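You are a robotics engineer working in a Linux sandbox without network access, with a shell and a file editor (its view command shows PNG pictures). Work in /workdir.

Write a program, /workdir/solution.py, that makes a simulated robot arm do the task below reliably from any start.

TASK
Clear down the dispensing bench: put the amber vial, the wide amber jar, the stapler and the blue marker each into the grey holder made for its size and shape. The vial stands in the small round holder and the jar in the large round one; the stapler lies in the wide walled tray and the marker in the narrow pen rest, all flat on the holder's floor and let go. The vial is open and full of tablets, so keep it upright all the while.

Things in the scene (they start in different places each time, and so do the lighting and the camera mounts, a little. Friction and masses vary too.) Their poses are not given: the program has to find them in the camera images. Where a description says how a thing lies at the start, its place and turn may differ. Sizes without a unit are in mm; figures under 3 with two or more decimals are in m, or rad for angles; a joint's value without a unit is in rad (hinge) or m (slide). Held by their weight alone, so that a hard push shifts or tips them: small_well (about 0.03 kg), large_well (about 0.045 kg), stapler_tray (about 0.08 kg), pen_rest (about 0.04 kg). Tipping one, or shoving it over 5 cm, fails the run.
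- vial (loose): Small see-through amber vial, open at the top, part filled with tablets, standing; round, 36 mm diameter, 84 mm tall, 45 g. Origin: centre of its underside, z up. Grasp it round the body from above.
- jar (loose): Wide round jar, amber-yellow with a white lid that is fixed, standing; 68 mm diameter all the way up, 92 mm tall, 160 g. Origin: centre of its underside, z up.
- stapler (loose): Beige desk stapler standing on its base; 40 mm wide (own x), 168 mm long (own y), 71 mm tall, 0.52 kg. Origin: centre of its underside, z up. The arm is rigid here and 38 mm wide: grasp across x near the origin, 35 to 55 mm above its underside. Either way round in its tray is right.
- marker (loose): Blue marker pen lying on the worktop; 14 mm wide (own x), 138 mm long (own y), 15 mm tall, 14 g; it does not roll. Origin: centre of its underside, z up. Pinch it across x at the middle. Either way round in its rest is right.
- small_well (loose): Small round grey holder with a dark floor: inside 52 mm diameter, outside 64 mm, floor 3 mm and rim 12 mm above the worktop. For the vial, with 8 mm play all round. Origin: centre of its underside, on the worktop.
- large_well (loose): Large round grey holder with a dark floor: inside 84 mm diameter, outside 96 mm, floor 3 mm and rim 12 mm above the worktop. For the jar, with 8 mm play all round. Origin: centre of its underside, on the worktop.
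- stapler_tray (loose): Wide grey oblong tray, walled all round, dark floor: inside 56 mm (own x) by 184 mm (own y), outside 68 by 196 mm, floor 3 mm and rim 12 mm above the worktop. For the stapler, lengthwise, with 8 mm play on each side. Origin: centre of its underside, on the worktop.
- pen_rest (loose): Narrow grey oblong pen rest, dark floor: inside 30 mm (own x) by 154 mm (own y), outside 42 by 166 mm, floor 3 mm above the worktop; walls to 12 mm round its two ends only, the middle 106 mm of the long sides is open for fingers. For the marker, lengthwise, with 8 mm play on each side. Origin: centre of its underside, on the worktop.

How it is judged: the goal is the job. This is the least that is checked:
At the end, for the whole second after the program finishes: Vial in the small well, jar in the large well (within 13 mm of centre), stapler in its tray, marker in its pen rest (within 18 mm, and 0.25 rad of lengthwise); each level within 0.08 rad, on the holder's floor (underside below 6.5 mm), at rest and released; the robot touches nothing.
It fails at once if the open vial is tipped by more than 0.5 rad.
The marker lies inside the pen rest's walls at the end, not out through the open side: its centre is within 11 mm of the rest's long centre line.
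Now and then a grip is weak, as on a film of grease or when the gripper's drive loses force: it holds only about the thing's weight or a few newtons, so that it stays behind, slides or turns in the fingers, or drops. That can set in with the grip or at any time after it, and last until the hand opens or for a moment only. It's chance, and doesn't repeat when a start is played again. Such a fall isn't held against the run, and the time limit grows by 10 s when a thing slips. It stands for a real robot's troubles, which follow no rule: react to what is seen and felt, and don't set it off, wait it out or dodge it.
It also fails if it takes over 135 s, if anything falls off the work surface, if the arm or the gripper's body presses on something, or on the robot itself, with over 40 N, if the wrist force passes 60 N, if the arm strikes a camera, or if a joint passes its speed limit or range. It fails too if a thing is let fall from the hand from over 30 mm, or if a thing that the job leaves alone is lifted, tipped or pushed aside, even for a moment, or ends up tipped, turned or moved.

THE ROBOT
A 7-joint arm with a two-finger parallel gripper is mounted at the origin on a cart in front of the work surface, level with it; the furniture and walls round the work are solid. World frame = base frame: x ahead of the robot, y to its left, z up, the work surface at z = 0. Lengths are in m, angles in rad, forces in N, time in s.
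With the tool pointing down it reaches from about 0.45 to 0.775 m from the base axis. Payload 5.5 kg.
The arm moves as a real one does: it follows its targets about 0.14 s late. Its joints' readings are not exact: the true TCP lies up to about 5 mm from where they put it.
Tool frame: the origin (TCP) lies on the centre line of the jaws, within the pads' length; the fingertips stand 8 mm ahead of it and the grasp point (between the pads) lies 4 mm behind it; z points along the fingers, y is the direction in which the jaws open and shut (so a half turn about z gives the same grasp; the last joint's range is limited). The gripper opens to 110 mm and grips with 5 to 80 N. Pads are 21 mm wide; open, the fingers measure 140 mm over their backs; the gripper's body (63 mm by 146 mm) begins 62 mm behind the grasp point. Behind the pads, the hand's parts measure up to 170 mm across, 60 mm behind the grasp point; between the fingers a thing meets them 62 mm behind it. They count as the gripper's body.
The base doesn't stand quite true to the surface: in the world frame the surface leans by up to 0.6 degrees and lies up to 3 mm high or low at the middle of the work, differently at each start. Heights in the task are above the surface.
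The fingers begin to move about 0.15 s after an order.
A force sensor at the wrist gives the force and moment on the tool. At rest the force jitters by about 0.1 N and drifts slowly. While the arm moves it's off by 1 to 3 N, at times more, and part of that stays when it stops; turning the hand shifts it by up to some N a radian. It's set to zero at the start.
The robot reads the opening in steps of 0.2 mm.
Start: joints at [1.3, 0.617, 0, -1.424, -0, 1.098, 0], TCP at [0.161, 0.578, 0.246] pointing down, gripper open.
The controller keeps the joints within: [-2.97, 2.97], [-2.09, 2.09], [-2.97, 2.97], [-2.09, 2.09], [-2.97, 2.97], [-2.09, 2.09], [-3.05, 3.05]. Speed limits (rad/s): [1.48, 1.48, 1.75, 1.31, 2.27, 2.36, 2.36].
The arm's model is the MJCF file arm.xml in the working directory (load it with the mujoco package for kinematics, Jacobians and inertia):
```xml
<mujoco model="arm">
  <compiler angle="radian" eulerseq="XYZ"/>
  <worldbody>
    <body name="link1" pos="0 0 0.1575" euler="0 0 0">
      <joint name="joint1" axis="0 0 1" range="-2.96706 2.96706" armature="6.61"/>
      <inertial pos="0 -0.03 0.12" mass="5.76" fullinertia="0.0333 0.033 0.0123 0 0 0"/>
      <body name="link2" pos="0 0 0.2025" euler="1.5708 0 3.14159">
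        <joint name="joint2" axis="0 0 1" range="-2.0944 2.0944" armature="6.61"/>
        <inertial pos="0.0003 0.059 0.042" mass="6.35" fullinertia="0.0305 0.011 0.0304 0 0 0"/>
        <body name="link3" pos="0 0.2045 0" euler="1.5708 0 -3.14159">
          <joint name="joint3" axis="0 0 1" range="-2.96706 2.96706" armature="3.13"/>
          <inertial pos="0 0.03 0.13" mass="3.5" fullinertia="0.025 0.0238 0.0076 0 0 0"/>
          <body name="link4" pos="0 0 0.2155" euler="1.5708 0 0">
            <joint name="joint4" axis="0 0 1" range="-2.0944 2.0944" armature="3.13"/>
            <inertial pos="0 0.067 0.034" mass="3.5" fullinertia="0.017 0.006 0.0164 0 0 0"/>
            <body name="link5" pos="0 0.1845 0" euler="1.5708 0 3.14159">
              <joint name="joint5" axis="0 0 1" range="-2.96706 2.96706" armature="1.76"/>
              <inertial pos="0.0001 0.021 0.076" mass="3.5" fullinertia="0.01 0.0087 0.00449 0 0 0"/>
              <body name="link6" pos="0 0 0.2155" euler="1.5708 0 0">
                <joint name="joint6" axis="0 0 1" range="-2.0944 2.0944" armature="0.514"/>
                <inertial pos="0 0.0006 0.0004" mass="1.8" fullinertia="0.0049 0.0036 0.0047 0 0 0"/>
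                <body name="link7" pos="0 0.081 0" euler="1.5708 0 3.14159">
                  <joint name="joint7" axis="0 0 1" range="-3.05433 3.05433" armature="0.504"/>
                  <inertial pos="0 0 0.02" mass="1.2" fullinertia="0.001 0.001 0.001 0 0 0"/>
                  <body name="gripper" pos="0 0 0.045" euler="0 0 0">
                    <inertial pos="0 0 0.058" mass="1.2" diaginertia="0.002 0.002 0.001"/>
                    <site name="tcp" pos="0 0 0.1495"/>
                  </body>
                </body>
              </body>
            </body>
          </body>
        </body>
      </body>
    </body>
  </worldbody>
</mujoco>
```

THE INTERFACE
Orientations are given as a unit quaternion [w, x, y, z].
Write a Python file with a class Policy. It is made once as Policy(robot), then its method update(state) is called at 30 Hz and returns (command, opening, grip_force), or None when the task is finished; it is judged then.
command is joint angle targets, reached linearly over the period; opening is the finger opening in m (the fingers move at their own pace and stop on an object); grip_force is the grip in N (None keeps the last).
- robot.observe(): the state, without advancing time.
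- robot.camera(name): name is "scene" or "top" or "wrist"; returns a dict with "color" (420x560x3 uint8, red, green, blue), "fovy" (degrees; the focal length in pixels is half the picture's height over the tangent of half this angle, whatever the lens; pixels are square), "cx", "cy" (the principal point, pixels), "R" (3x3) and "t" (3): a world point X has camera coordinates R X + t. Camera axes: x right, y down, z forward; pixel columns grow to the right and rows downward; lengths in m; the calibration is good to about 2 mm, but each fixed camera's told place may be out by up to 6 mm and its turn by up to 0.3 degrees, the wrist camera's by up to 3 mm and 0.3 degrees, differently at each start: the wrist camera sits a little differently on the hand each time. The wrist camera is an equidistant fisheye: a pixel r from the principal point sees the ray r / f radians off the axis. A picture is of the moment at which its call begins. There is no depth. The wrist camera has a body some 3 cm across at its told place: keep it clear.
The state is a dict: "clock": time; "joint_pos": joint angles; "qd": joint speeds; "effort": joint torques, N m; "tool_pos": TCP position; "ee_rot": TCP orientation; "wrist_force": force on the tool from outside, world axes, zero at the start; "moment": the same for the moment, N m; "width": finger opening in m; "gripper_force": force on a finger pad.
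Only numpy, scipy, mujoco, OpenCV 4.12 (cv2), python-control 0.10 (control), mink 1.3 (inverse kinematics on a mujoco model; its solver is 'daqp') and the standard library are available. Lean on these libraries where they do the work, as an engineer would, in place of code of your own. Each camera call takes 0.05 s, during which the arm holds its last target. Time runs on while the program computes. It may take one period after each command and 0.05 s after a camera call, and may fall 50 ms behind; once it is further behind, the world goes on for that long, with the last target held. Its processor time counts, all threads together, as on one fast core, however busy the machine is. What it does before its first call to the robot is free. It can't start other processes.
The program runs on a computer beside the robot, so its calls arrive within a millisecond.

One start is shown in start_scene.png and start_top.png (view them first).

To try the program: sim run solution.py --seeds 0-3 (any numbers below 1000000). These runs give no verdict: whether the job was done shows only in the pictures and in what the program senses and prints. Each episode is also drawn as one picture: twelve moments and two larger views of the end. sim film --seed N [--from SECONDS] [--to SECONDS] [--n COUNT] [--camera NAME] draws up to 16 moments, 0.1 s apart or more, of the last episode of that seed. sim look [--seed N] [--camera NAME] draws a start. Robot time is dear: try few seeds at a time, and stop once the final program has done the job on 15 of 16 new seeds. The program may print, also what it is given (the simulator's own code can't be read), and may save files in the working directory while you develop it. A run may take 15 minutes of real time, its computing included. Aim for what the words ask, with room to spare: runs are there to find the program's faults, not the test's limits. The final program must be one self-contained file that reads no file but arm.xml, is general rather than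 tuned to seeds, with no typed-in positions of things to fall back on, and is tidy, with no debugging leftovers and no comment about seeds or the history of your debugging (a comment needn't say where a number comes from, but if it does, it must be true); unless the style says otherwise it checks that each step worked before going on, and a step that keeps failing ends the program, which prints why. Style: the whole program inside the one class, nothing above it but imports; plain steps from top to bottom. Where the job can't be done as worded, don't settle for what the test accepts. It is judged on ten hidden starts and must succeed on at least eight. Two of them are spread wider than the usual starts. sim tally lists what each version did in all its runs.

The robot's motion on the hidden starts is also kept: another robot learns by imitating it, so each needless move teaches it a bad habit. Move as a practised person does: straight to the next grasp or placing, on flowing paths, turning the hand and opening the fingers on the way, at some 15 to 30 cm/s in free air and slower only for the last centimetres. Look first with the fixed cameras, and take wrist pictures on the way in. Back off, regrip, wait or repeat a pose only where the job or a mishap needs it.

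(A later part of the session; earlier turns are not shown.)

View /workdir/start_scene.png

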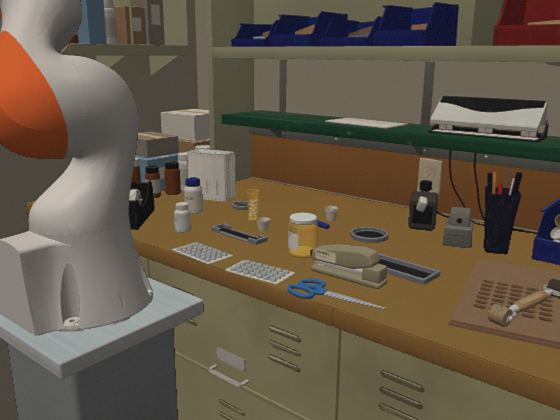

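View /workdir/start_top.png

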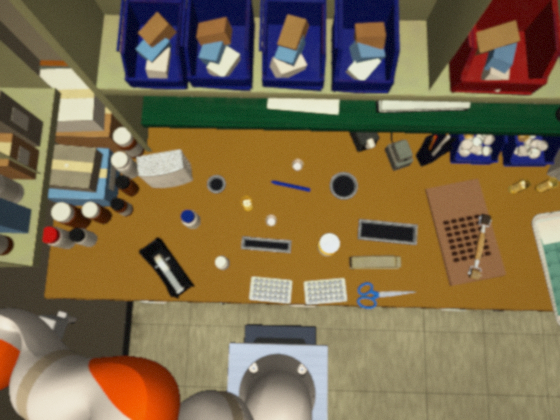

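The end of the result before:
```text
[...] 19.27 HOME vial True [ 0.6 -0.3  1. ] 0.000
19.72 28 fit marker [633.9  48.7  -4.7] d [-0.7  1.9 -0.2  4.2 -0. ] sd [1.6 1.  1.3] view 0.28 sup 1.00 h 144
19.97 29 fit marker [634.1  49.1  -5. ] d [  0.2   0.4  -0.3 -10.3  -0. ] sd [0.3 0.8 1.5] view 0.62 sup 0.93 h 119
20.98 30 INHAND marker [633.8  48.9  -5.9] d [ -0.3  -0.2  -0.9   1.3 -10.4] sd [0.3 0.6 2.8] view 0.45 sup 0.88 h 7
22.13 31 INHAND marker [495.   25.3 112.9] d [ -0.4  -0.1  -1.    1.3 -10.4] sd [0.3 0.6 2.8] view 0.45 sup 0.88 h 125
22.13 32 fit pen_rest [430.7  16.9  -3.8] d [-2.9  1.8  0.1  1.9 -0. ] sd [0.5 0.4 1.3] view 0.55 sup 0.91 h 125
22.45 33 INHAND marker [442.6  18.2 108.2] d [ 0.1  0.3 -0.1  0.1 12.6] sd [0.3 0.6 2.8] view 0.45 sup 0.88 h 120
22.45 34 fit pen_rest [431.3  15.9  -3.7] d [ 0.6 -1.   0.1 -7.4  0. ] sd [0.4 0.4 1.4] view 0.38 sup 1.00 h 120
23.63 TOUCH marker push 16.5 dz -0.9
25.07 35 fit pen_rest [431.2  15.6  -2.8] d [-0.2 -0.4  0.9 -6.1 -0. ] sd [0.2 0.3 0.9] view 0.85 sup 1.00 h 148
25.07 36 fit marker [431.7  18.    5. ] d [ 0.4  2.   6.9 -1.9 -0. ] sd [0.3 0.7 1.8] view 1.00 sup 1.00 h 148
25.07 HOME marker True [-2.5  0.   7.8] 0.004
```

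```bash
cd /workdir; python dev/tr.py 0.02316 25.35 26; echo; python dev/tr.py 0.01454 7.15 7.7; cat > dev/pads.py <<'E'
import sys,pickle,glob;sys.path.insert(0,'.')
from solution import *
P=Policy(None);out=[]
for fn in sorted(glob.glob('dev/log/*.pkl')):
    f=pickle.load(open(fn,'rb'))[1][0];c=f['cam'];p=f['r'][0];print(fn,((p-f['pose'])*1000).round(1),f['r'][3])
    im=cv2.resize((255*(c['color'][245:365,:,::-1]/255)**.6).astype('u1'),None,fx=5,fy=5,interpolation=cv2.INTER_NEAREST)
    for part in f['parts']:
      for u in P.project(c,P.to_world(p,P.outline(c,p,part))): cv2.circle(im,tuple(((u-[0,245]+.5)*5).round().astype(int)),1,(0,255,0),-1)
    out.append(np.hstack([im[:,280:620],im[:,1780:2060]]))
cv2.imwrite('/tmp/m.png',np.vstack([np.hstack(out[:3]),np.hstack(out[3:6])]))
E
python dev/pads.py
```

View /tmp/m.png

```text
25.38 xy 624.4 249.6 z 52.9 tgt 50.6 F -0.5 -0.2 -0.5 M 0.01 0.01 w 34.3 g 9.0
25.41 xy 624.5 249.6 z 52.4 tgt 50.2 F -0.5 -0.0 -0.4 M 0.02 -0.00 w 34.3 g 9.0
25.44 xy 624.5 249.6 z 51.9 tgt 49.7 F -0.3 -0.3 -0.4 M 0.01 0.01 w 34.3 g 9.0
25.48 xy 624.5 249.6 z 51.4 tgt 49.3 F -0.8 -0.4 0.1 M 0.02 -0.00 w 34.3 g 9.0
25.51 xy 624.5 249.6 z 51.0 tgt 48.9 F -0.4 -0.3 1.1 M 0.01 -0.01 w 34.3 g 9.0
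25.54 xy 624.5 249.6 z 50.6 tgt 48.4 F -0.3 -0.4 0.9 M 0.01 -0.01 w 34.3 g 9.0
25.57 xy 624.5 249.6 z 50.1 tgt 48.0 F -0.2 -0.6 0.9 M 0.01 -0.00 w 34.2 g 9.0
25.61 xy 624.5 249.6 z 49.7 tgt 47.6 F -0.3 -0.3 0.8 M 0.00 0.01 w 34.2 g 9.0
25.64 xy 624.5 249.6 z 49.3 tgt 47.1 F -0.2 -0.2 0.9 M 0.01 0.00 w 34.2 g 9.0
25.68 xy 624.5 249.6 z 48.8 tgt 46.7 F -0.1 -0.4 0.7 M 0.01 0.03 w 34.2 g 9.0
25.71 xy 624.5 249.6 z 48.4 tgt 46.3 F -0.4 -0.5 0.9 M 0.01 0.03 w 34.2 g 9.0
25.74 xy 624.5 249.6 z 47.9 tgt 45.8 F -0.3 -0.4 1.1 M 0.01 0.04 w 34.2 g 9.0
25.77 xy 624.5 249.6 z 47.5 tgt 45.4 F -0.4 -0.5 0.8 M 0.01 0.03 w 34.2 g 9.0
25.81 xy 624.5 249.6 z 47.1 tgt 45.0 F -0.4 -0.2 0.8 M 0.02 0.03 w 34.0 g 9.0
25.84 xy 624.5 249.6 z 46.6 tgt 44.5 F -0.3 -0.2 0.6 M 0.02 0.03 w 34.0 g 9.0
25.88 xy 624.6 249.6 z 46.3 tgt 46.3 F -0.9 -1.4 13.8 M -0.10 0.25 w 34.0 g 8.9
25.91 xy 624.7 249.6 z 46.1 tgt 46.3 F -2.2 -1.7 17.3 M -0.22 0.44 w 34.0 g 8.8
25.94 xy 624.8 249.7 z 46.1 tgt 46.3 F -2.8 -1.5 17.0 M -0.18 0.55 w 34.0 g 8.8
25.98 xy 624.8 249.7 z 46.2 tgt 46.3 F -1.4 -1.6 9.7 M -0.16 0.25 w 34.0 g 8.9

7.17 xy 518.4 -151.6 z 56.2 tgt 53.9 F -0.5 0.1 -1.3 M 0.01 -0.00 w 67.5 g 12.0
7.20 xy 518.5 -151.6 z 55.6 tgt 53.4 F -0.3 0.3 -1.4 M 0.01 -0.00 w 67.5 g 12.0
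7.23 xy 518.5 -151.6 z 55.2 tgt 53.0 F -0.0 -0.2 -1.7 M 0.02 -0.00 w 67.5 g 12.0
7.27 xy 518.5 -151.6 z 54.7 tgt 52.6 F 0.5 -0.5 -1.3 M 0.02 0.01 w 67.5 g 12.0
7.30 xy 518.5 -151.6 z 54.2 tgt 52.1 F 0.0 -0.2 -1.3 M 0.02 0.01 w 67.5 g 12.0
7.33 xy 518.5 -151.6 z 53.8 tgt 51.7 F -0.2 0.0 -1.4 M 0.02 0.01 w 67.5 g 12.0
7.37 xy 518.5 -151.6 z 53.3 tgt 51.3 F 0.3 -0.1 -1.5 M 0.01 0.01 w 67.5 g 12.0
7.40 xy 518.5 -151.6 z 52.9 tgt 50.8 F 0.3 -0.6 -1.2 M 0.01 0.00 w 67.5 g 12.0
7.43 xy 518.5 -151.6 z 52.5 tgt 50.4 F 0.1 -0.2 -1.3 M 0.02 0.00 w 67.5 g 12.0
7.47 xy 518.5 -151.6 z 52.0 tgt 50.0 F 0.3 -0.3 -1.5 M 0.02 0.00 w 67.5 g 12.0
7.50 xy 518.5 -151.6 z 51.6 tgt 49.5 F 0.6 -0.1 -1.3 M 0.02 -0.00 w 67.5 g 12.0
7.53 xy 518.5 -151.6 z 51.2 tgt 49.1 F 0.1 -0.0 -1.3 M 0.03 0.00 w 67.5 g 12.0
7.57 xy 518.5 -151.6 z 50.7 tgt 48.7 F -0.0 -0.2 -1.4 M 0.02 0.00 w 67.5 g 12.0
7.60 xy 518.5 -151.6 z 50.4 tgt 50.4 F -3.8 0.9 21.6 M 0.32 0.80 w 67.5 g 12.0
7.63 xy 518.7 -151.6 z 50.2 tgt 50.4 F -3.6 0.7 23.6 M 0.29 0.89 w 67.5 g 12.0
7.67 xy 518.7 -151.7 z 50.1 tgt 50.4 F -4.5 1.2 22.6 M 0.31 0.96 w 67.5 g 12.0
dev/log/-0.01540.pkl [-0.1 -0.3  1.7  0.  -0. ] 1.0
dev/log/0.01257.pkl [-0.8  0.2  0.9  0.  -0. ] 1.0
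dev/log/0.01454.pkl [ 0.4  1.8 -1.6 -0.  -0. ] 0.875
dev/log/0.01731.pkl [-0.5 -1.8  0.5  0.  -0. ] 0.9739583333333334
dev/log/0.01748.pkl [-0.7  0.5 -2.6  0.  -0. ] 0.8854166666666666
dev/log/0.02316.pkl [-1.1 -2.3 -0.9 -0.   0. ] 1.0
```

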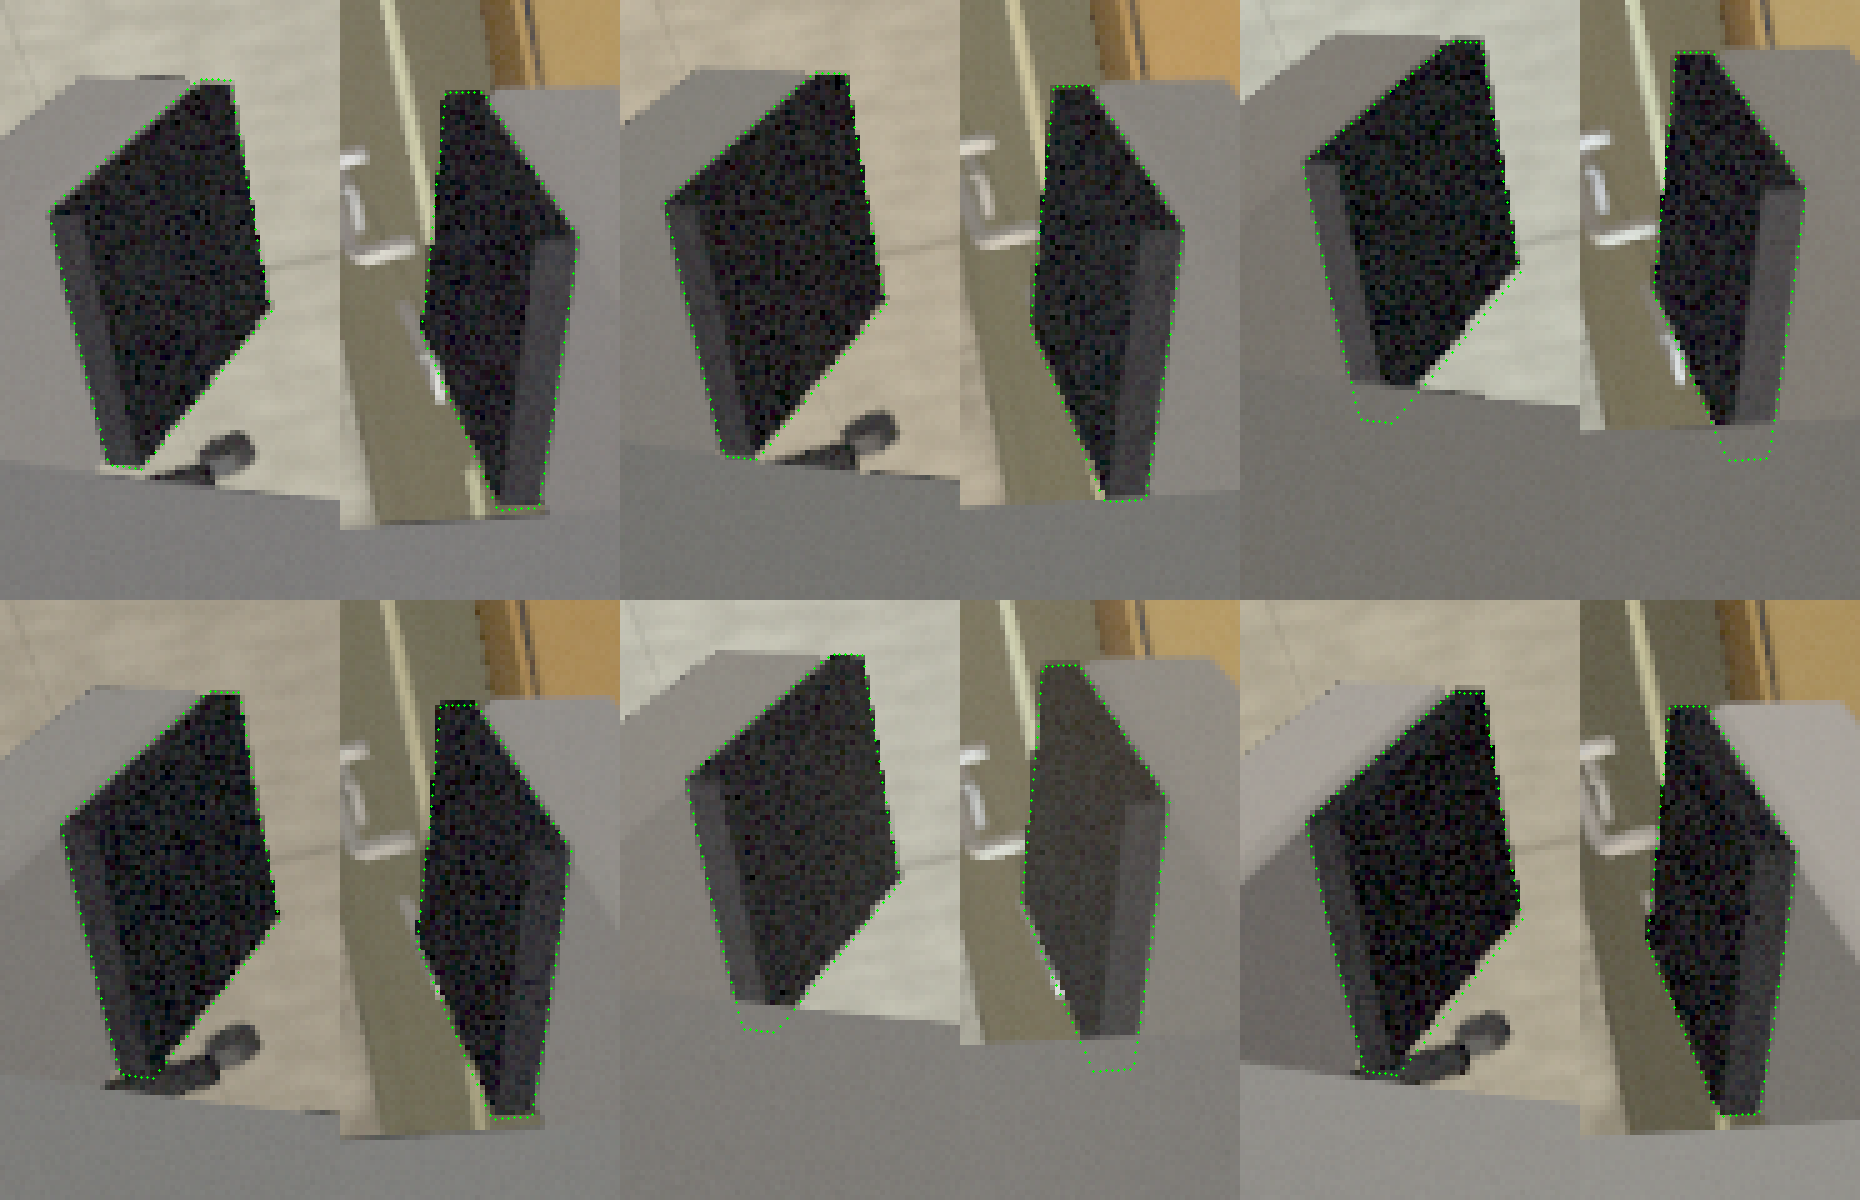

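```bash
cd /workdir; PYTHONPATH=dev python - <<'E'
from ed import *
between('    @staticmethod\n    def contrast','    def fit(','''    @staticmethod
    def contrast(name, cam):
        """A wrist picture as one channel in which the named part stands about 1 above its surroundings."""
        color = cv2.GaussianBlur(cam["color"], (3, 3), 0.7).astype(np.float32) + 8
        grey = np.median(color[-30::5, 100:-100:5], axis=(0, 1))         # the gripper's own body
        red, green, blue = (channel * (grey[0] / level) for channel, level in zip(cv2.split(color), grey))
        bench_red, bench_blue = np.median(red[:250:6, ::6]), np.percentile(blue[:250:6, ::6], 40)
        if name == "pads":
            return -1.5 * cv2.log(green)
        if name == "vial":
            return 6 * cv2.log(green)
        if name == "jar":
            return 1.5 * blue / bench_red
        if name == "stapler":
            greyness = 1 - cv2.log(blue / red) / np.log(bench_blue / bench_red)
            beige = np.clip(np.minimum(greyness - 0.15, 0.95 - greyness) / 0.25, 0, 1) * (red > 0.4 * bench_red)
            return cv2.morphologyEx(beige, cv2.MORPH_OPEN, np.ones((3, 3)))
        return 1.3 * (blue - red) / (bench_red - bench_blue)

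''')
rep('self.slab("jar", (0.081, 0.090), 0.0025)','self.slab("jar", (0.091,), 0.003)')
save()
E
cat > dev/refit.py <<'E'
import sys,pickle,glob;sys.path.insert(0,'.')
from solution import *
np.set_printoptions(precision=1,suppress=True,linewidth=170)
P=Policy(None)
for fn in sorted(glob.glob('dev/log/*.pkl')):
    print(fn);D={}
    for f in pickle.load(open(fn,'rb'))[1][1:]:
        n=f['name']
        if f['held']==n: continue
        sh=P.shape[n]*((-1,-1,1) if f['parts'][0][0,0]*P.shape[n][0,0]<0 and n=='stapler' else 1)
        p,C,v,s=P.fit(n,f['cam'],[sh],f['r'][0],np.diag([.003,.003,.012,.01,1e-4])**2,f['hidden'])
        if v>.45: D.setdefault((n,round(p[0]*20)/20,round(p[1]*20)/20),[]).append('%.1f±%.1f(%.2f)'%(p[2]*1e3,C[2,2]**.5*1e3,s))
    for k,v in D.items(): print('  ',k,*v)
E
python dev/refit.py
cat > dev/a.py <<'E'
import sys,pickle;sys.path.insert(0,'.')
from solution import *
P=Policy(None);out=[]
for k,idx,z in [('0.01257',(29,30,31),-.0053),('0.01257',(37,),-.0023),('0.01731',(30,),.001),('0.02316',(9,),.002)]:
  F=pickle.load(open(f'dev/log/{k}.pkl','rb'))[1];p=F[idx[0]]['r'][0].copy();p[2]=z
  for i in idx:
    row=[]
    for h in (.008,.045):
      X,Y=np.meshgrid(np.arange(-.11,.11,.00025),np.arange(-.035,.035,.00025));c=F[i]['cam']
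      o=P.sample(c['color'][...,::-1].copy(),P.project(c,P.to_world(p,np.stack([X,Y,0*X+h],-1))));o[:,::40]//=2;o[20::40]//=2;row.append(o)
    out.append(np.hstack(row))
cv2.imwrite('/tmp/m.png',np.vstack(out))
E
python dev/a.py
```

View /tmp/m.png

```text
dev/log/-0.01540.pkl
   ('vial', 0.55, -0.1) -6.0±4.2(0.69) -2.2±1.7(0.71)
   ('small_well', 0.5, 0.2) -0.7±1.2(1.00) -0.2±1.3(1.00) -0.5±1.7(1.00)
   ('vial', 0.5, 0.2) 0.2±1.4(0.74)
   ('stapler', 0.65, -0.05) -1.1±3.5(0.96) 1.7±1.9(1.00)
   ('stapler_tray', 0.45, -0.25) -5.8±4.5(0.81)
   ('stapler', 0.45, -0.25) 9.4±1.2(0.87)
   ('marker', 0.65, -0.3) -1.6±4.7(1.00) -11.2±6.6(1.00)
   ('pen_rest', 0.45, -0.05) -0.6±3.1(0.81) 1.4±1.8(0.91) 0.5±1.6(0.87)
   ('marker', 0.45, -0.05) -1.1±2.3(1.00)
   ('jar', 0.55, -0.15) -1.7±1.4(1.00) -0.6±0.7(1.00)
   ('large_well', 0.7, 0.2) -1.7±0.9(1.00) -1.5±1.3(1.00) -1.3±2.2(1.00)
   ('jar', 0.7, 0.2) 1.8±0.6(1.00)
dev/log/0.01257.pkl
   ('jar', 0.6, 0.25) -4.9±2.4(1.00) -4.4±1.2(1.00)
   ('large_well', 0.55, 0.15) -3.9±3.8(1.00) -4.4±2.2(1.00)
   ('jar', 0.55, 0.15) -1.8±0.6(1.00)
   ('marker', 0.45, -0.05) -11.9±5.7(1.00) -13.8±5.2(1.00)
   ('pen_rest', 0.7, -0.05) -4.9±0.7(0.86) 0.6±3.3(1.00) -4.6±1.7(0.92)
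   ('marker', 0.7, -0.05) -8.0±3.4(1.00)
   ('vial', 0.65, -0.2) -8.6±1.9(0.78) -9.5±1.6(0.81)
   ('small_well', 0.55, -0.1) -6.1±0.9(1.00) -6.2±1.4(1.00) -6.3±1.8(1.00)
   ('vial', 0.55, -0.1) -6.1±1.6(0.70)
   ('stapler', 0.6, -0.35) -5.0±2.7(0.96)
   ('stapler', 0.6, -0.4) -2.2±2.1(0.96)
   ('stapler_tray', 0.5, -0.3) -5.6±1.1(1.00)
   ('stapler', 0.5, -0.3) 3.0±2.0(0.80)
dev/log/0.01454.pkl
   ('jar', 0.65, 0.2) -3.2±1.9(1.00) -2.9±1.0(1.00)
   ('large_well', 0.5, -0.15) -4.1±2.3(1.00) -4.4±2.2(1.00)
   ('jar', 0.5, -0.15) -2.3±0.6(1.00)
   ('stapler', 0.4, -0.4) -5.4±3.2(0.91) -4.5±2.5(0.93)
   ('stapler_tray', 0.5, -0.4) -6.6±0.6(0.97) -4.0±1.8(1.00)
   ('stapler', 0.5, -0.4) -0.5±1.8(0.97)
   ('vial', 0.55, -0.25) -8.3±1.6(0.77) -9.1±1.6(0.82)
   ('small_well', 0.55, 0.2) -2.7±1.3(1.00) -2.6±1.3(1.00) -2.4±1.8(1.00)
   ('vial', 0.55, 0.2) -2.3±1.4(0.75)
   ('marker', 0.65, 0.05) -14.8±7.0(1.00)
   ('pen_rest', 0.45, 0.0) -4.3±3.1(0.90) -2.5±1.1(1.00)
   ('marker', 0.45, 0.0) -1.2±2.2(0.96)
dev/log/0.01731.pkl
   ('jar', 0.55, -0.05) 2.1±3.4(1.00) 0.2±1.3(1.00)
   ('large_well', 0.55, 0.2) 1.6±0.9(1.00) 1.5±1.2(1.00) 1.3±1.4(1.00) 1.2±2.1(1.00)
   ('jar', 0.55, 0.2) 4.3±0.5(1.00)
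   ('marker', 0.45, 0.05) -4.6±5.4(1.00) 1.7±2.2(0.96)
   ('pen_rest', 0.65, -0.05) -4.8±2.4(0.88) -1.7±2.2(0.90) -1.1±1.5(0.89)
   ('marker', 0.65, -0.05) -1.8±2.4(0.94)
   ('stapler', 0.5, -0.4) -0.1±3.1(0.90) 1.3±2.1(0.93)
   ('stapler_tray', 0.6, -0.35) -2.5±0.6(1.00) -2.9±1.5(1.00) -0.0±1.4(1.00)
   ('stapler', 0.6, -0.35) 3.3±1.3(0.99)
   ('vial', 0.55, -0.15) -3.7±1.6(0.79) -3.9±1.6(0.77)
   ('small_well', 0.65, 0.15) -0.7±0.9(1.00) -0.7±0.9(1.00) -0.6±1.3(1.00) -0.8±2.1(1.00)
   ('vial', 0.65, 0.15) 1.3±1.6(0.81)
dev/log/0.01748.pkl
   ('jar', 0.65, 0.2) -2.7±2.0(1.00) -1.6±1.1(1.00)
   ('large_well', 0.55, 0.15) -0.2±2.1(1.00)
   ('jar', 0.55, 0.15) 2.9±0.6(1.00)
   ('marker', 0.45, 0.0) -3.8±5.8(1.00) -6.1±4.7(1.00) -0.9±2.4(0.96) -1.1±2.4(0.96) -1.2±2.4(0.96) -1.2±2.4(0.96) -1.2±2.4(0.96) -1.3±2.4(0.96) -1.3±2.4(0.96)
dev/log/0.02316.pkl
   ('stapler', 0.5, -0.35) -0.9±3.5(0.97) 0.2±2.6(0.94)
   ('stapler_tray', 0.7, 0.1) -0.4±1.3(1.00)
   ('stapler', 0.7, 0.1) 4.0±1.1(0.99)
   ('jar', 0.65, -0.15) -5.4±1.3(1.00)
   ('large_well', 0.45, -0.15) -2.8±2.3(1.00) -2.8±1.9(1.00)
   ('jar', 0.45, -0.15) -0.9±0.6(0.97)
   ('marker', 0.6, -0.3) -5.9±2.1(0.97) -15.6±6.5(1.00)
   ('pen_rest', 0.5, 0.05) 2.5±2.9(1.00) -2.0±1.8(0.92)
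   ('marker', 0.5, 0.05) -6.3±3.0(1.00)
   ('vial', 0.6, 0.1) -4.9±1.9(0.70)
   ('vial', 0.6, 0.15) -4.6±1.9(0.71)
   ('small_well', 0.65, 0.25) -2.3±1.4(1.00)
   ('small_well', 0.6, 0.25) -3.3±2.1(1.00) -2.6±2.2(1.00)
   ('vial', 0.6, 0.25) -1.7±1.8(0.76)
```

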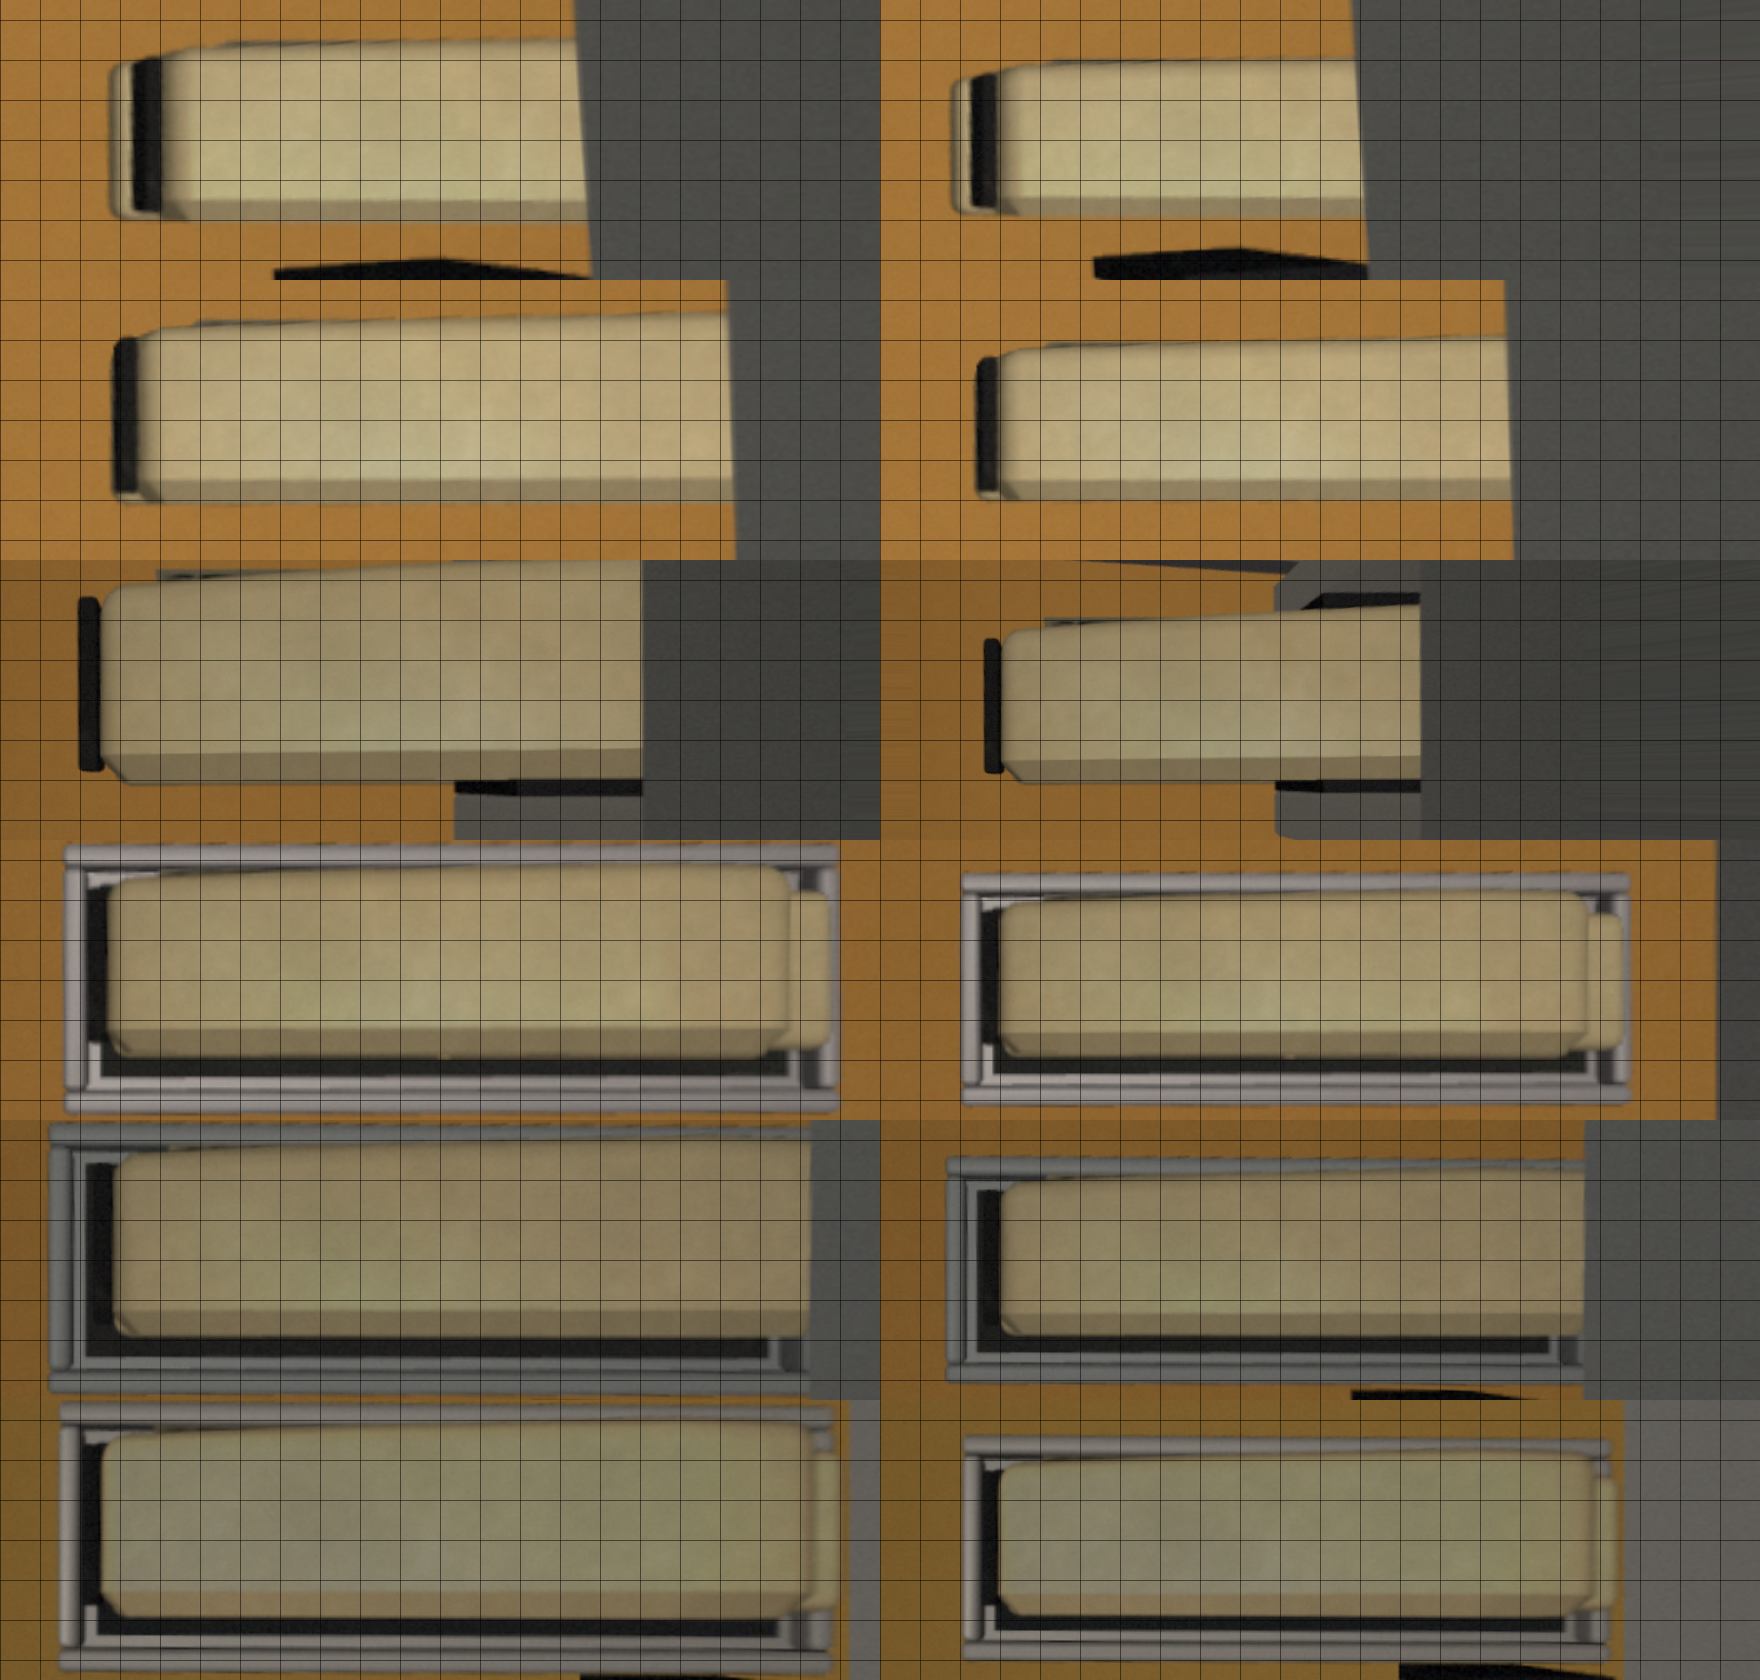

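```bash
cd /workdir; PYTHONPATH=dev python - <<'E'
from ed import *
rep('(0.083,), 0.001)','(0.083,), 0.0012)')
rep('((69, 4, 7), (60, 5, 2), (60, 7, 7), (60, 5, 12))','((68.5, 4, 7), (60, 4.8, 2), (60, 6.8, 7), (60, 4.8, 12))')
rep('(0.0115, 9)','(0.013, 9)')
between('        shapes["stapler"] = ','        return shapes','''        shapes["stapler"] = mirrored([
            (82.5, 17, 2), (82.5, 17, 8), (77, 19.7, 5), (-79, 19.7, 5), (-84, 17, 2), (-84, 17, 8),   # base
            (84, 16, 36), (84, 16, 47), (80, 15, 48), (-80, 17, 37),                                   # nose, hinge
            (75, 19.2, 50), (0, 19.2, 61), (-45, 19.2, 61), (20, 14, 68), (-30, 14, 71), (-55, 14, 68)])
''')
rep('''        if name == "stapler":
            greyness = 1 - cv2.log(blue / red) / np.log(bench_blue / bench_red)
''','''        if name in ("stapler", "stapler_arm"):
            greyness = 1 - cv2.log(blue / red) / np.log(bench_blue / bench_red)
            if name == "stapler":
                return np.clip(greyness / 0.55, 0, 1)
''')
rep('''        image = self.contrast(name, cam)
''','''        if name == "stapler" and (self.held or np.linalg.norm((pose - self.pose["stapler_tray"])[:2]) < 0.04):
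            # Against the tray only its beige shows, without the dark nose.
            name, parts = "stapler_arm", [part[abs(part[:, 0]) < 0.081] for part in parts]
        image = self.contrast(name, cam)
''')
rep('''            _, top, _, (col, row) = cv2.minMaxLoc(score)
            return top, yaw, row, col
''','''            _, top, _, (col, row) = cv2.minMaxLoc(score * mean_of(bare, (1, far - near)) * reachable)
            block = np.s_[max(row - 2, 0):row + 3, max(col - 2, 0):col + 3]
            weights = np.exp(40 * score[block].astype(float)).ravel()
            return top, yaw, *np.average(self.cells[block].reshape(-1, 3), 0, weights)
''')
rep("            score *= mean_of(bare, (1, far - near)) * reachable\n","")
rep('''        score, yaw, row, col = best
        pose = np.r_[self.cells[row, col], yaw, 0]''','''        score, yaw, *place = best
        pose = np.r_[place, yaw, 0]''')
rep('''            solid = cv2.dilate(solid, np.ones((3, 3)))
''','')
between('        self.todo = self.choose_order()','    def survey','''        self.todo = self.choose_order()
        tries = dict.fromkeys(self.todo, 0)
        while self.todo:
            name = self.todo[0]
            if tries[name] == self.TRIES:
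                print(f"Stopped: the {name} is not in its holder after {self.TRIES} tries.")
                return
            tries[name] += 1
            trouble = (yield from self.pick(name)) or (yield from self.place(name))
            if trouble:
                print(f"The {name} {trouble}.")
                if not (yield from self.find_again(name)):
                    print(f"Stopped: the {name} is no longer to be seen the right way up on the bench.")
                    return
            if not trouble or self.is_home(name):
                self.todo.remove(name)
            if self.unchecked and not self.todo:
                yield from self.withdraw(0.14)
        print("All four things are in their holders.")

''')
between('    def pick(','    def find_again','''    def pick(self, name):
        width, height = self.SIZE[name][1:]
        self.grip = np.array([0, 0, -self.GRASP[name][0], 0, 0])
        self.face(name, name)
        looks, seen = [0.10, 0.05, 0.015], 0
        near_bench = name == "marker"
        for to_go in self.travel(name, gate=height + self.TIP + 0.02, cruise=0.15, creep=near_bench):
            yield
            self.check_last_placing()
            if not self.unchecked:
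                self.opening = width + self.GAPE
            if self.look_is_due(name, looks) and seen < 2:
                cam = self.wrist_picture()
                self.look_around(cam)
                seen += self.look(name, cam)
            if not looks and not seen:
                return "is not where it was expected"
            if not looks and self.push() > 7:
                yield from self.ease_off(0.003)
                if to_go > 0.01:
                    return "cannot be reached: the hand met something"
                break
            if to_go < 0.002:
                break
        yield from self.wait_for(lambda: self.hand[2] - self.target[2] < 0.008, 0.5)

        self.opening, self.force = 0.0, self.GRASP[name][1]
        yield from self.wait_for(lambda: self.state["gripper_force"] > 0.8 * self.force, 0.8)
        if not -0.006 < self.state["width"] - width < 0.004:
            trouble = f"was not gripped: the fingers stopped at {self.state['width'] * 1000:.0f} mm"
            yield from self.release(name)
            return trouble
        self.held = name
        self.rough.pop(name, None)
        self.grip[:3] = self.rotation(self.hand).T @ (self.pose[name] - self.hand)[:3] * (1, 0, 1)
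        self.grip_error = self.grip_change(self.wrist_picture())
        return None

    def place(self, name):
        holder, gripped, hang = self.HOLDER[name], self.state["width"], -self.grip[2]
        self.face(name, holder)
        for _ in range(self.TRIES):
            looks = [0.07, 0.012, 0.002]
            for to_go in self.travel(holder, gate=self.RIM + 0.02 - self.grip[2], creep=True):
                yield
                if self.state["width"] < gripped - 0.005:
                    self.pose[name] = np.r_[self.hand[:2], self.top_error(self.hand)[0][2], self.hand[3], 0]
                    self.held, self.opening = None, gripped + self.GAPE
                    return "slipped out of the fingers"
                if self.look_is_due(holder, looks):
                    self.look_while_carrying(holder)
                    if len(looks) == 1 and self.is_pinned_down(holder):
                        looks = []
                if len(looks) < 2 and self.push() > (2.5 if to_go < 0.005 else 7):
                    break
                if not looks and self.hand[2] < self.pose[holder][2] + self.FLOOR + hang - 0.005:
                    break                       # it is down, and sliding up a weak grip
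            yield from self.ease_off(0.0)
            if to_go < 0.005:
                break
            # Touched early: either it hangs lower than thought or it is on the rim.
            self.look_while_carrying(holder)
            if np.linalg.norm((self.hand_for(holder) - self.hand) * (1, 1, 0, 0.08, 0.08)) < 0.004:
                break
        self.pose[name] = self.held_pose() * (1, 1, 1, 1, 0)
        yield from self.release(name)
        self.unchecked = name
        return None

    def release(self, name):
        self.held = None
        self.opening = min(max(self.state["width"], self.SIZE[name][1]) + 0.018, 0.11)
        yield from self.wait_for(lambda: self.state["width"] > self.opening - 0.012, 1.0)

    def check_last_placing(self):
        """Once the rising hand sees the thing just let go, put it back on the list unless it is home."""
        name = self.unchecked
        if name and self.hand[2] > self.SIZE[name][2] + 0.035:
            self.unchecked = None
            self.spread[name] = np.diag([0.004, 0.004, 0.002, 0.03, 1e-4]) ** 2
            cam = self.wrist_picture()
            seen = self.look(name, cam)
            self.look(self.HOLDER[name], cam)
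            if not (seen and self.is_home(name)):
                print(f"The {name} is not seated in its holder.")
                self.todo.append(name)

    def is_home(self, name):
        """Whether the wrist camera has seen a thing inside its holder's walls and down on the floor."""
        pose, holder = self.pose[name], self.pose[self.HOLDER[name]]
        off = self.rotation(holder).T @ (pose - holder)[:3]
        twist = abs(np.sin(pose[3] - holder[3])) * self.SIZE[name][0] / 2
        reach = np.hypot(*off[:2]) if name in self.ROUND else max(abs(off[0]), abs(off[1]) + twist)
        return name in self.spread and reach < 0.009 and off[2] < 0.0075

''')
rep("        self.unchecked = None       #","        self.grip_error = None      # how far from that it looked when first gripped\n        self.unchecked = None       #")
rep('''self.shape[other] if other == "stapler" else''','''self.shape[other] * 1.03 if other == "stapler" else''')
between('    def look(self','    def held_pose','''    def look(self, name, cam):
        """Refine the pose of something that stands on the bench. Returns whether it was seen."""
        pose, (error, variance) = self.pose[name].copy(), self.top_error(self.pose[name])
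        if name in self.spread:
            spread = self.spread[name] + np.diag([0.0012, 0.0012, 0.0007, 0.01, 1e-4]) ** 2
        else:
            own = 0.004 if name in self.HOLDER else 0.002
            spread = np.diag(np.r_[variance + np.array([own, own, 0.001]) ** 2, 0.04 ** 2, 1e-8])
        if name in self.ROUND:
            spread[3, :], spread[:, 3], spread[3, 3] = 0, 0, 1e-8
        if name == "marker" and name in self.rough:              # too thin to show its own distance
            spread[2, :], spread[:, 2], spread[2, 2], pose[2] = 0, 0, 1e-8, error[2]
        pose, spread, in_view, support = self.fit(name, cam, [self.shape[name]], pose, spread,
                                                  self.hidden(name, cam))
        if in_view < 0.25 or support < (0.5 if name == "vial" else 0.7):
            return False
        self.pose[name], self.spread[name] = pose, spread
        if name in self.rough and name != "marker":
            floor = (0.005, 0.005, 0.002) if name in self.HOLDER else (0.0015, 0.0015, 0.0007)
            self.errors[name] = pose[:3].copy(), pose[:3] - self.rough[name], np.diag(spread)[:3] + np.square(floor)
        for other in self.rough.keys() - self.spread.keys():
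            self.pose[other][:3] = self.rough[other] + self.top_error(self.rough[other])[0]
        return True

    def is_pinned_down(self, name):
        return name in self.spread and np.diag(self.spread[name])[:2].sum() < 0.001 ** 2

    def look_around(self, cam):
        """Measure up to two holders that happen to be in full view; they also tell the bench's height."""
        in_view = []
        for holder in self.HOLDER.values():
            pixels = self.project(cam, self.to_world(self.pose[holder], self.shape[holder]))
            if not self.is_pinned_down(holder) and np.all((pixels > 10) & (pixels < (550, 320))):
                in_view.append(holder)
        for holder in in_view[:2]:
            self.look(holder, cam)

    def look_while_carrying(self, holder):
        cam = self.wrist_picture()
        change = self.grip_change(cam)
        if change is not None and self.grip_error is not None:
            slip = change - self.grip_error
            if abs(slip[2]) > 0.004 or abs(slip[4]) > 0.07:
                print(f"The {self.held} has moved in the fingers.")
                self.grip = self.grip + slip
        self.look(holder, cam)

''')
between('    def seen_grip','    # -------------------------------------------------------------','''    def grip_change(self, cam):
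        """How far the held thing looks to have slid down or swung about the pads, if it can be made out."""
        name, turn, before = self.held, self.rotation(self.hand), self.held_pose()
        ahead, aside, _ = turn.T
        swing = 0.005 if name in self.ROUND else 0.15            # the tall things hang plumb
        modes = np.array([np.r_[ahead * self.grip[2], 0, 1] * swing, (0, 0, 0.009, 0, 0), (0, 0, 0, 0.005, 0),
                          np.r_[ahead, 0, 0] * 0.0015, np.r_[aside, 0, 0] * 0.0005])
        pose, _, _, support = self.fit(name, cam, [self.shape[name]], before, modes.T @ modes,
                                       self.hidden(name, cam))
        if support < 0.7:
            return None
        return np.r_[turn.T @ (pose - before)[:3] * (1, 0, 1), 0, pose[4] - before[4]]

''')
between('    def travel(','        self.aloft = False','''    def travel(self, spot, gate, cruise=0.0, creep=False):
        """Go to a spot, coming straight down from the gate height. Yields the height still to go.

        With creep the hand slows for the last millimetres and carries on until the caller stops it.
        """
        goal = self.hand_for(spot)
        path = self.plan(goal + (0, 0, 0.006 * creep, 0, 0), gate, cruise)
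        if creep:
            extra = round(0.04 / self.CREEP / self.DT)
            path = np.vstack([path, np.tile(path[-1], (extra, 1))])
            path[-extra - 9:, 2] -= np.arange(extra + 9) * self.CREEP * self.DT
''')
save()
w=open('dev/wrap.py').read().replace('is_home(s,n,cam)','is_home(s,n)').replace('is_home(n,cam)','is_home(n)')
w=w.replace("        if r is None:\n","        if r is None or np.linalg.norm(st['wrist_force'])>52:\n")
open('dev/wrap.py','w').write(w)
E
cat > dev/maps.py <<'E'
import sys,pickle,glob;sys.path.insert(0,'.')
from solution import *
out=[]
for fn in sorted(glob.glob('dev/log/*.pkl'))[:6]:
    P=Policy(None);_,F,C,_,_=pickle.load(open(fn,'rb'))
    for n in P.PATCH: P.locate(n,C['top'][0])
    first={}
    for f in F[1:]:
        if f['r'][2]>.45: first.setdefault(f['name'],f['r'][0])
    print({n:((first[n]-P.pose[n])[:2]*1e3).round().tolist() for n in P.PATCH if n in first})
    H=P.clutter_heights(C['top'][0],C['scene'][0]);out.append(cv2.resize(cv2.applyColorMap((H[::-1,::-1]*1500).astype('u1'),cv2.COLORMAP_TURBO),None,fx=2.5,fy=2.5,interpolation=0))
    g=lambda x,y:round(float(H[int((x-.3)/.004)-5:int((x-.3)/.004)+6,int((y+.6)/.004)-5:int((y+.6)/.004)+6].max()),3)
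    print('blue',g(.548,.295),'white',g(.407,.186),'cup',g(.555,.033),'cup2',g(.75,-.045))
cv2.imwrite('/tmp/m.png',np.vstack([np.hstack(out[i:i+2]) for i in(0,2,4)]))
E
python dev/maps.py
```

View /tmp/m.png

```text
{'small_well': [-3.0, 1.0], 'large_well': [-2.0, -1.0], 'stapler_tray': [-5.0, 16.0], 'pen_rest': [-2.0, 4.0], 'marker': [-6.0, 1.0], 'jar': [-3.0, -2.0], 'stapler': [-11.0, 1.0], 'vial': [-3.0, -1.0]}
blue 0.118 white 0.096 cup 0.069 cup2 0.055
{'small_well': [-3.0, 7.0], 'large_well': [-4.0, 5.0], 'stapler_tray': [-4.0, 9.0], 'pen_rest': [-3.0, 4.0], 'marker': [-5.0, 7.0], 'jar': [-3.0, 2.0], 'stapler': [-9.0, 8.0], 'vial': [-1.0, 5.0]}
blue 0.118 white 0.09 cup 0.04 cup2 0.05
{'small_well': [-4.0, -0.0], 'large_well': [-2.0, 1.0], 'stapler_tray': [1.0, 0.0], 'pen_rest': [-4.0, 1.0], 'marker': [-2.0, -0.0], 'jar': [-4.0, -3.0], 'stapler': [-2.0, 3.0], 'vial': [6.0, -2.0]}
blue 0.118 white 0.09 cup 0.05 cup2 0.04
{'small_well': [-8.0, -1.0], 'large_well': [-8.0, -1.0], 'stapler_tray': [-5.0, 3.0], 'pen_rest': [-10.0, -1.0], 'marker': [-9.0, -3.0], 'jar': [-8.0, 4.0], 'stapler': [-8.0, 4.0], 'vial': [-1.0, -1.0]}
blue 0.118 white 0.096 cup 0.07 cup2 0.05
{'large_well': [-1.0, -4.0], 'marker': [-1.0, -4.0], 'jar': [2.0, -7.0]}
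blue 0.122 white 0.09 cup 0.07 cup2 0.05
{'small_well': [-9.0, -4.0], 'large_well': [-9.0, -1.0], 'stapler_tray': [-9.0, -2.0], 'pen_rest': [-8.0, 0.0], 'marker': [-9.0, 1.0], 'jar': [-8.0, -1.0], 'stapler': [-10.0, 2.0], 'vial': [-2.0, -2.0]}
blue 0.112 white 0.083 cup 0.07 cup2 0.033
```

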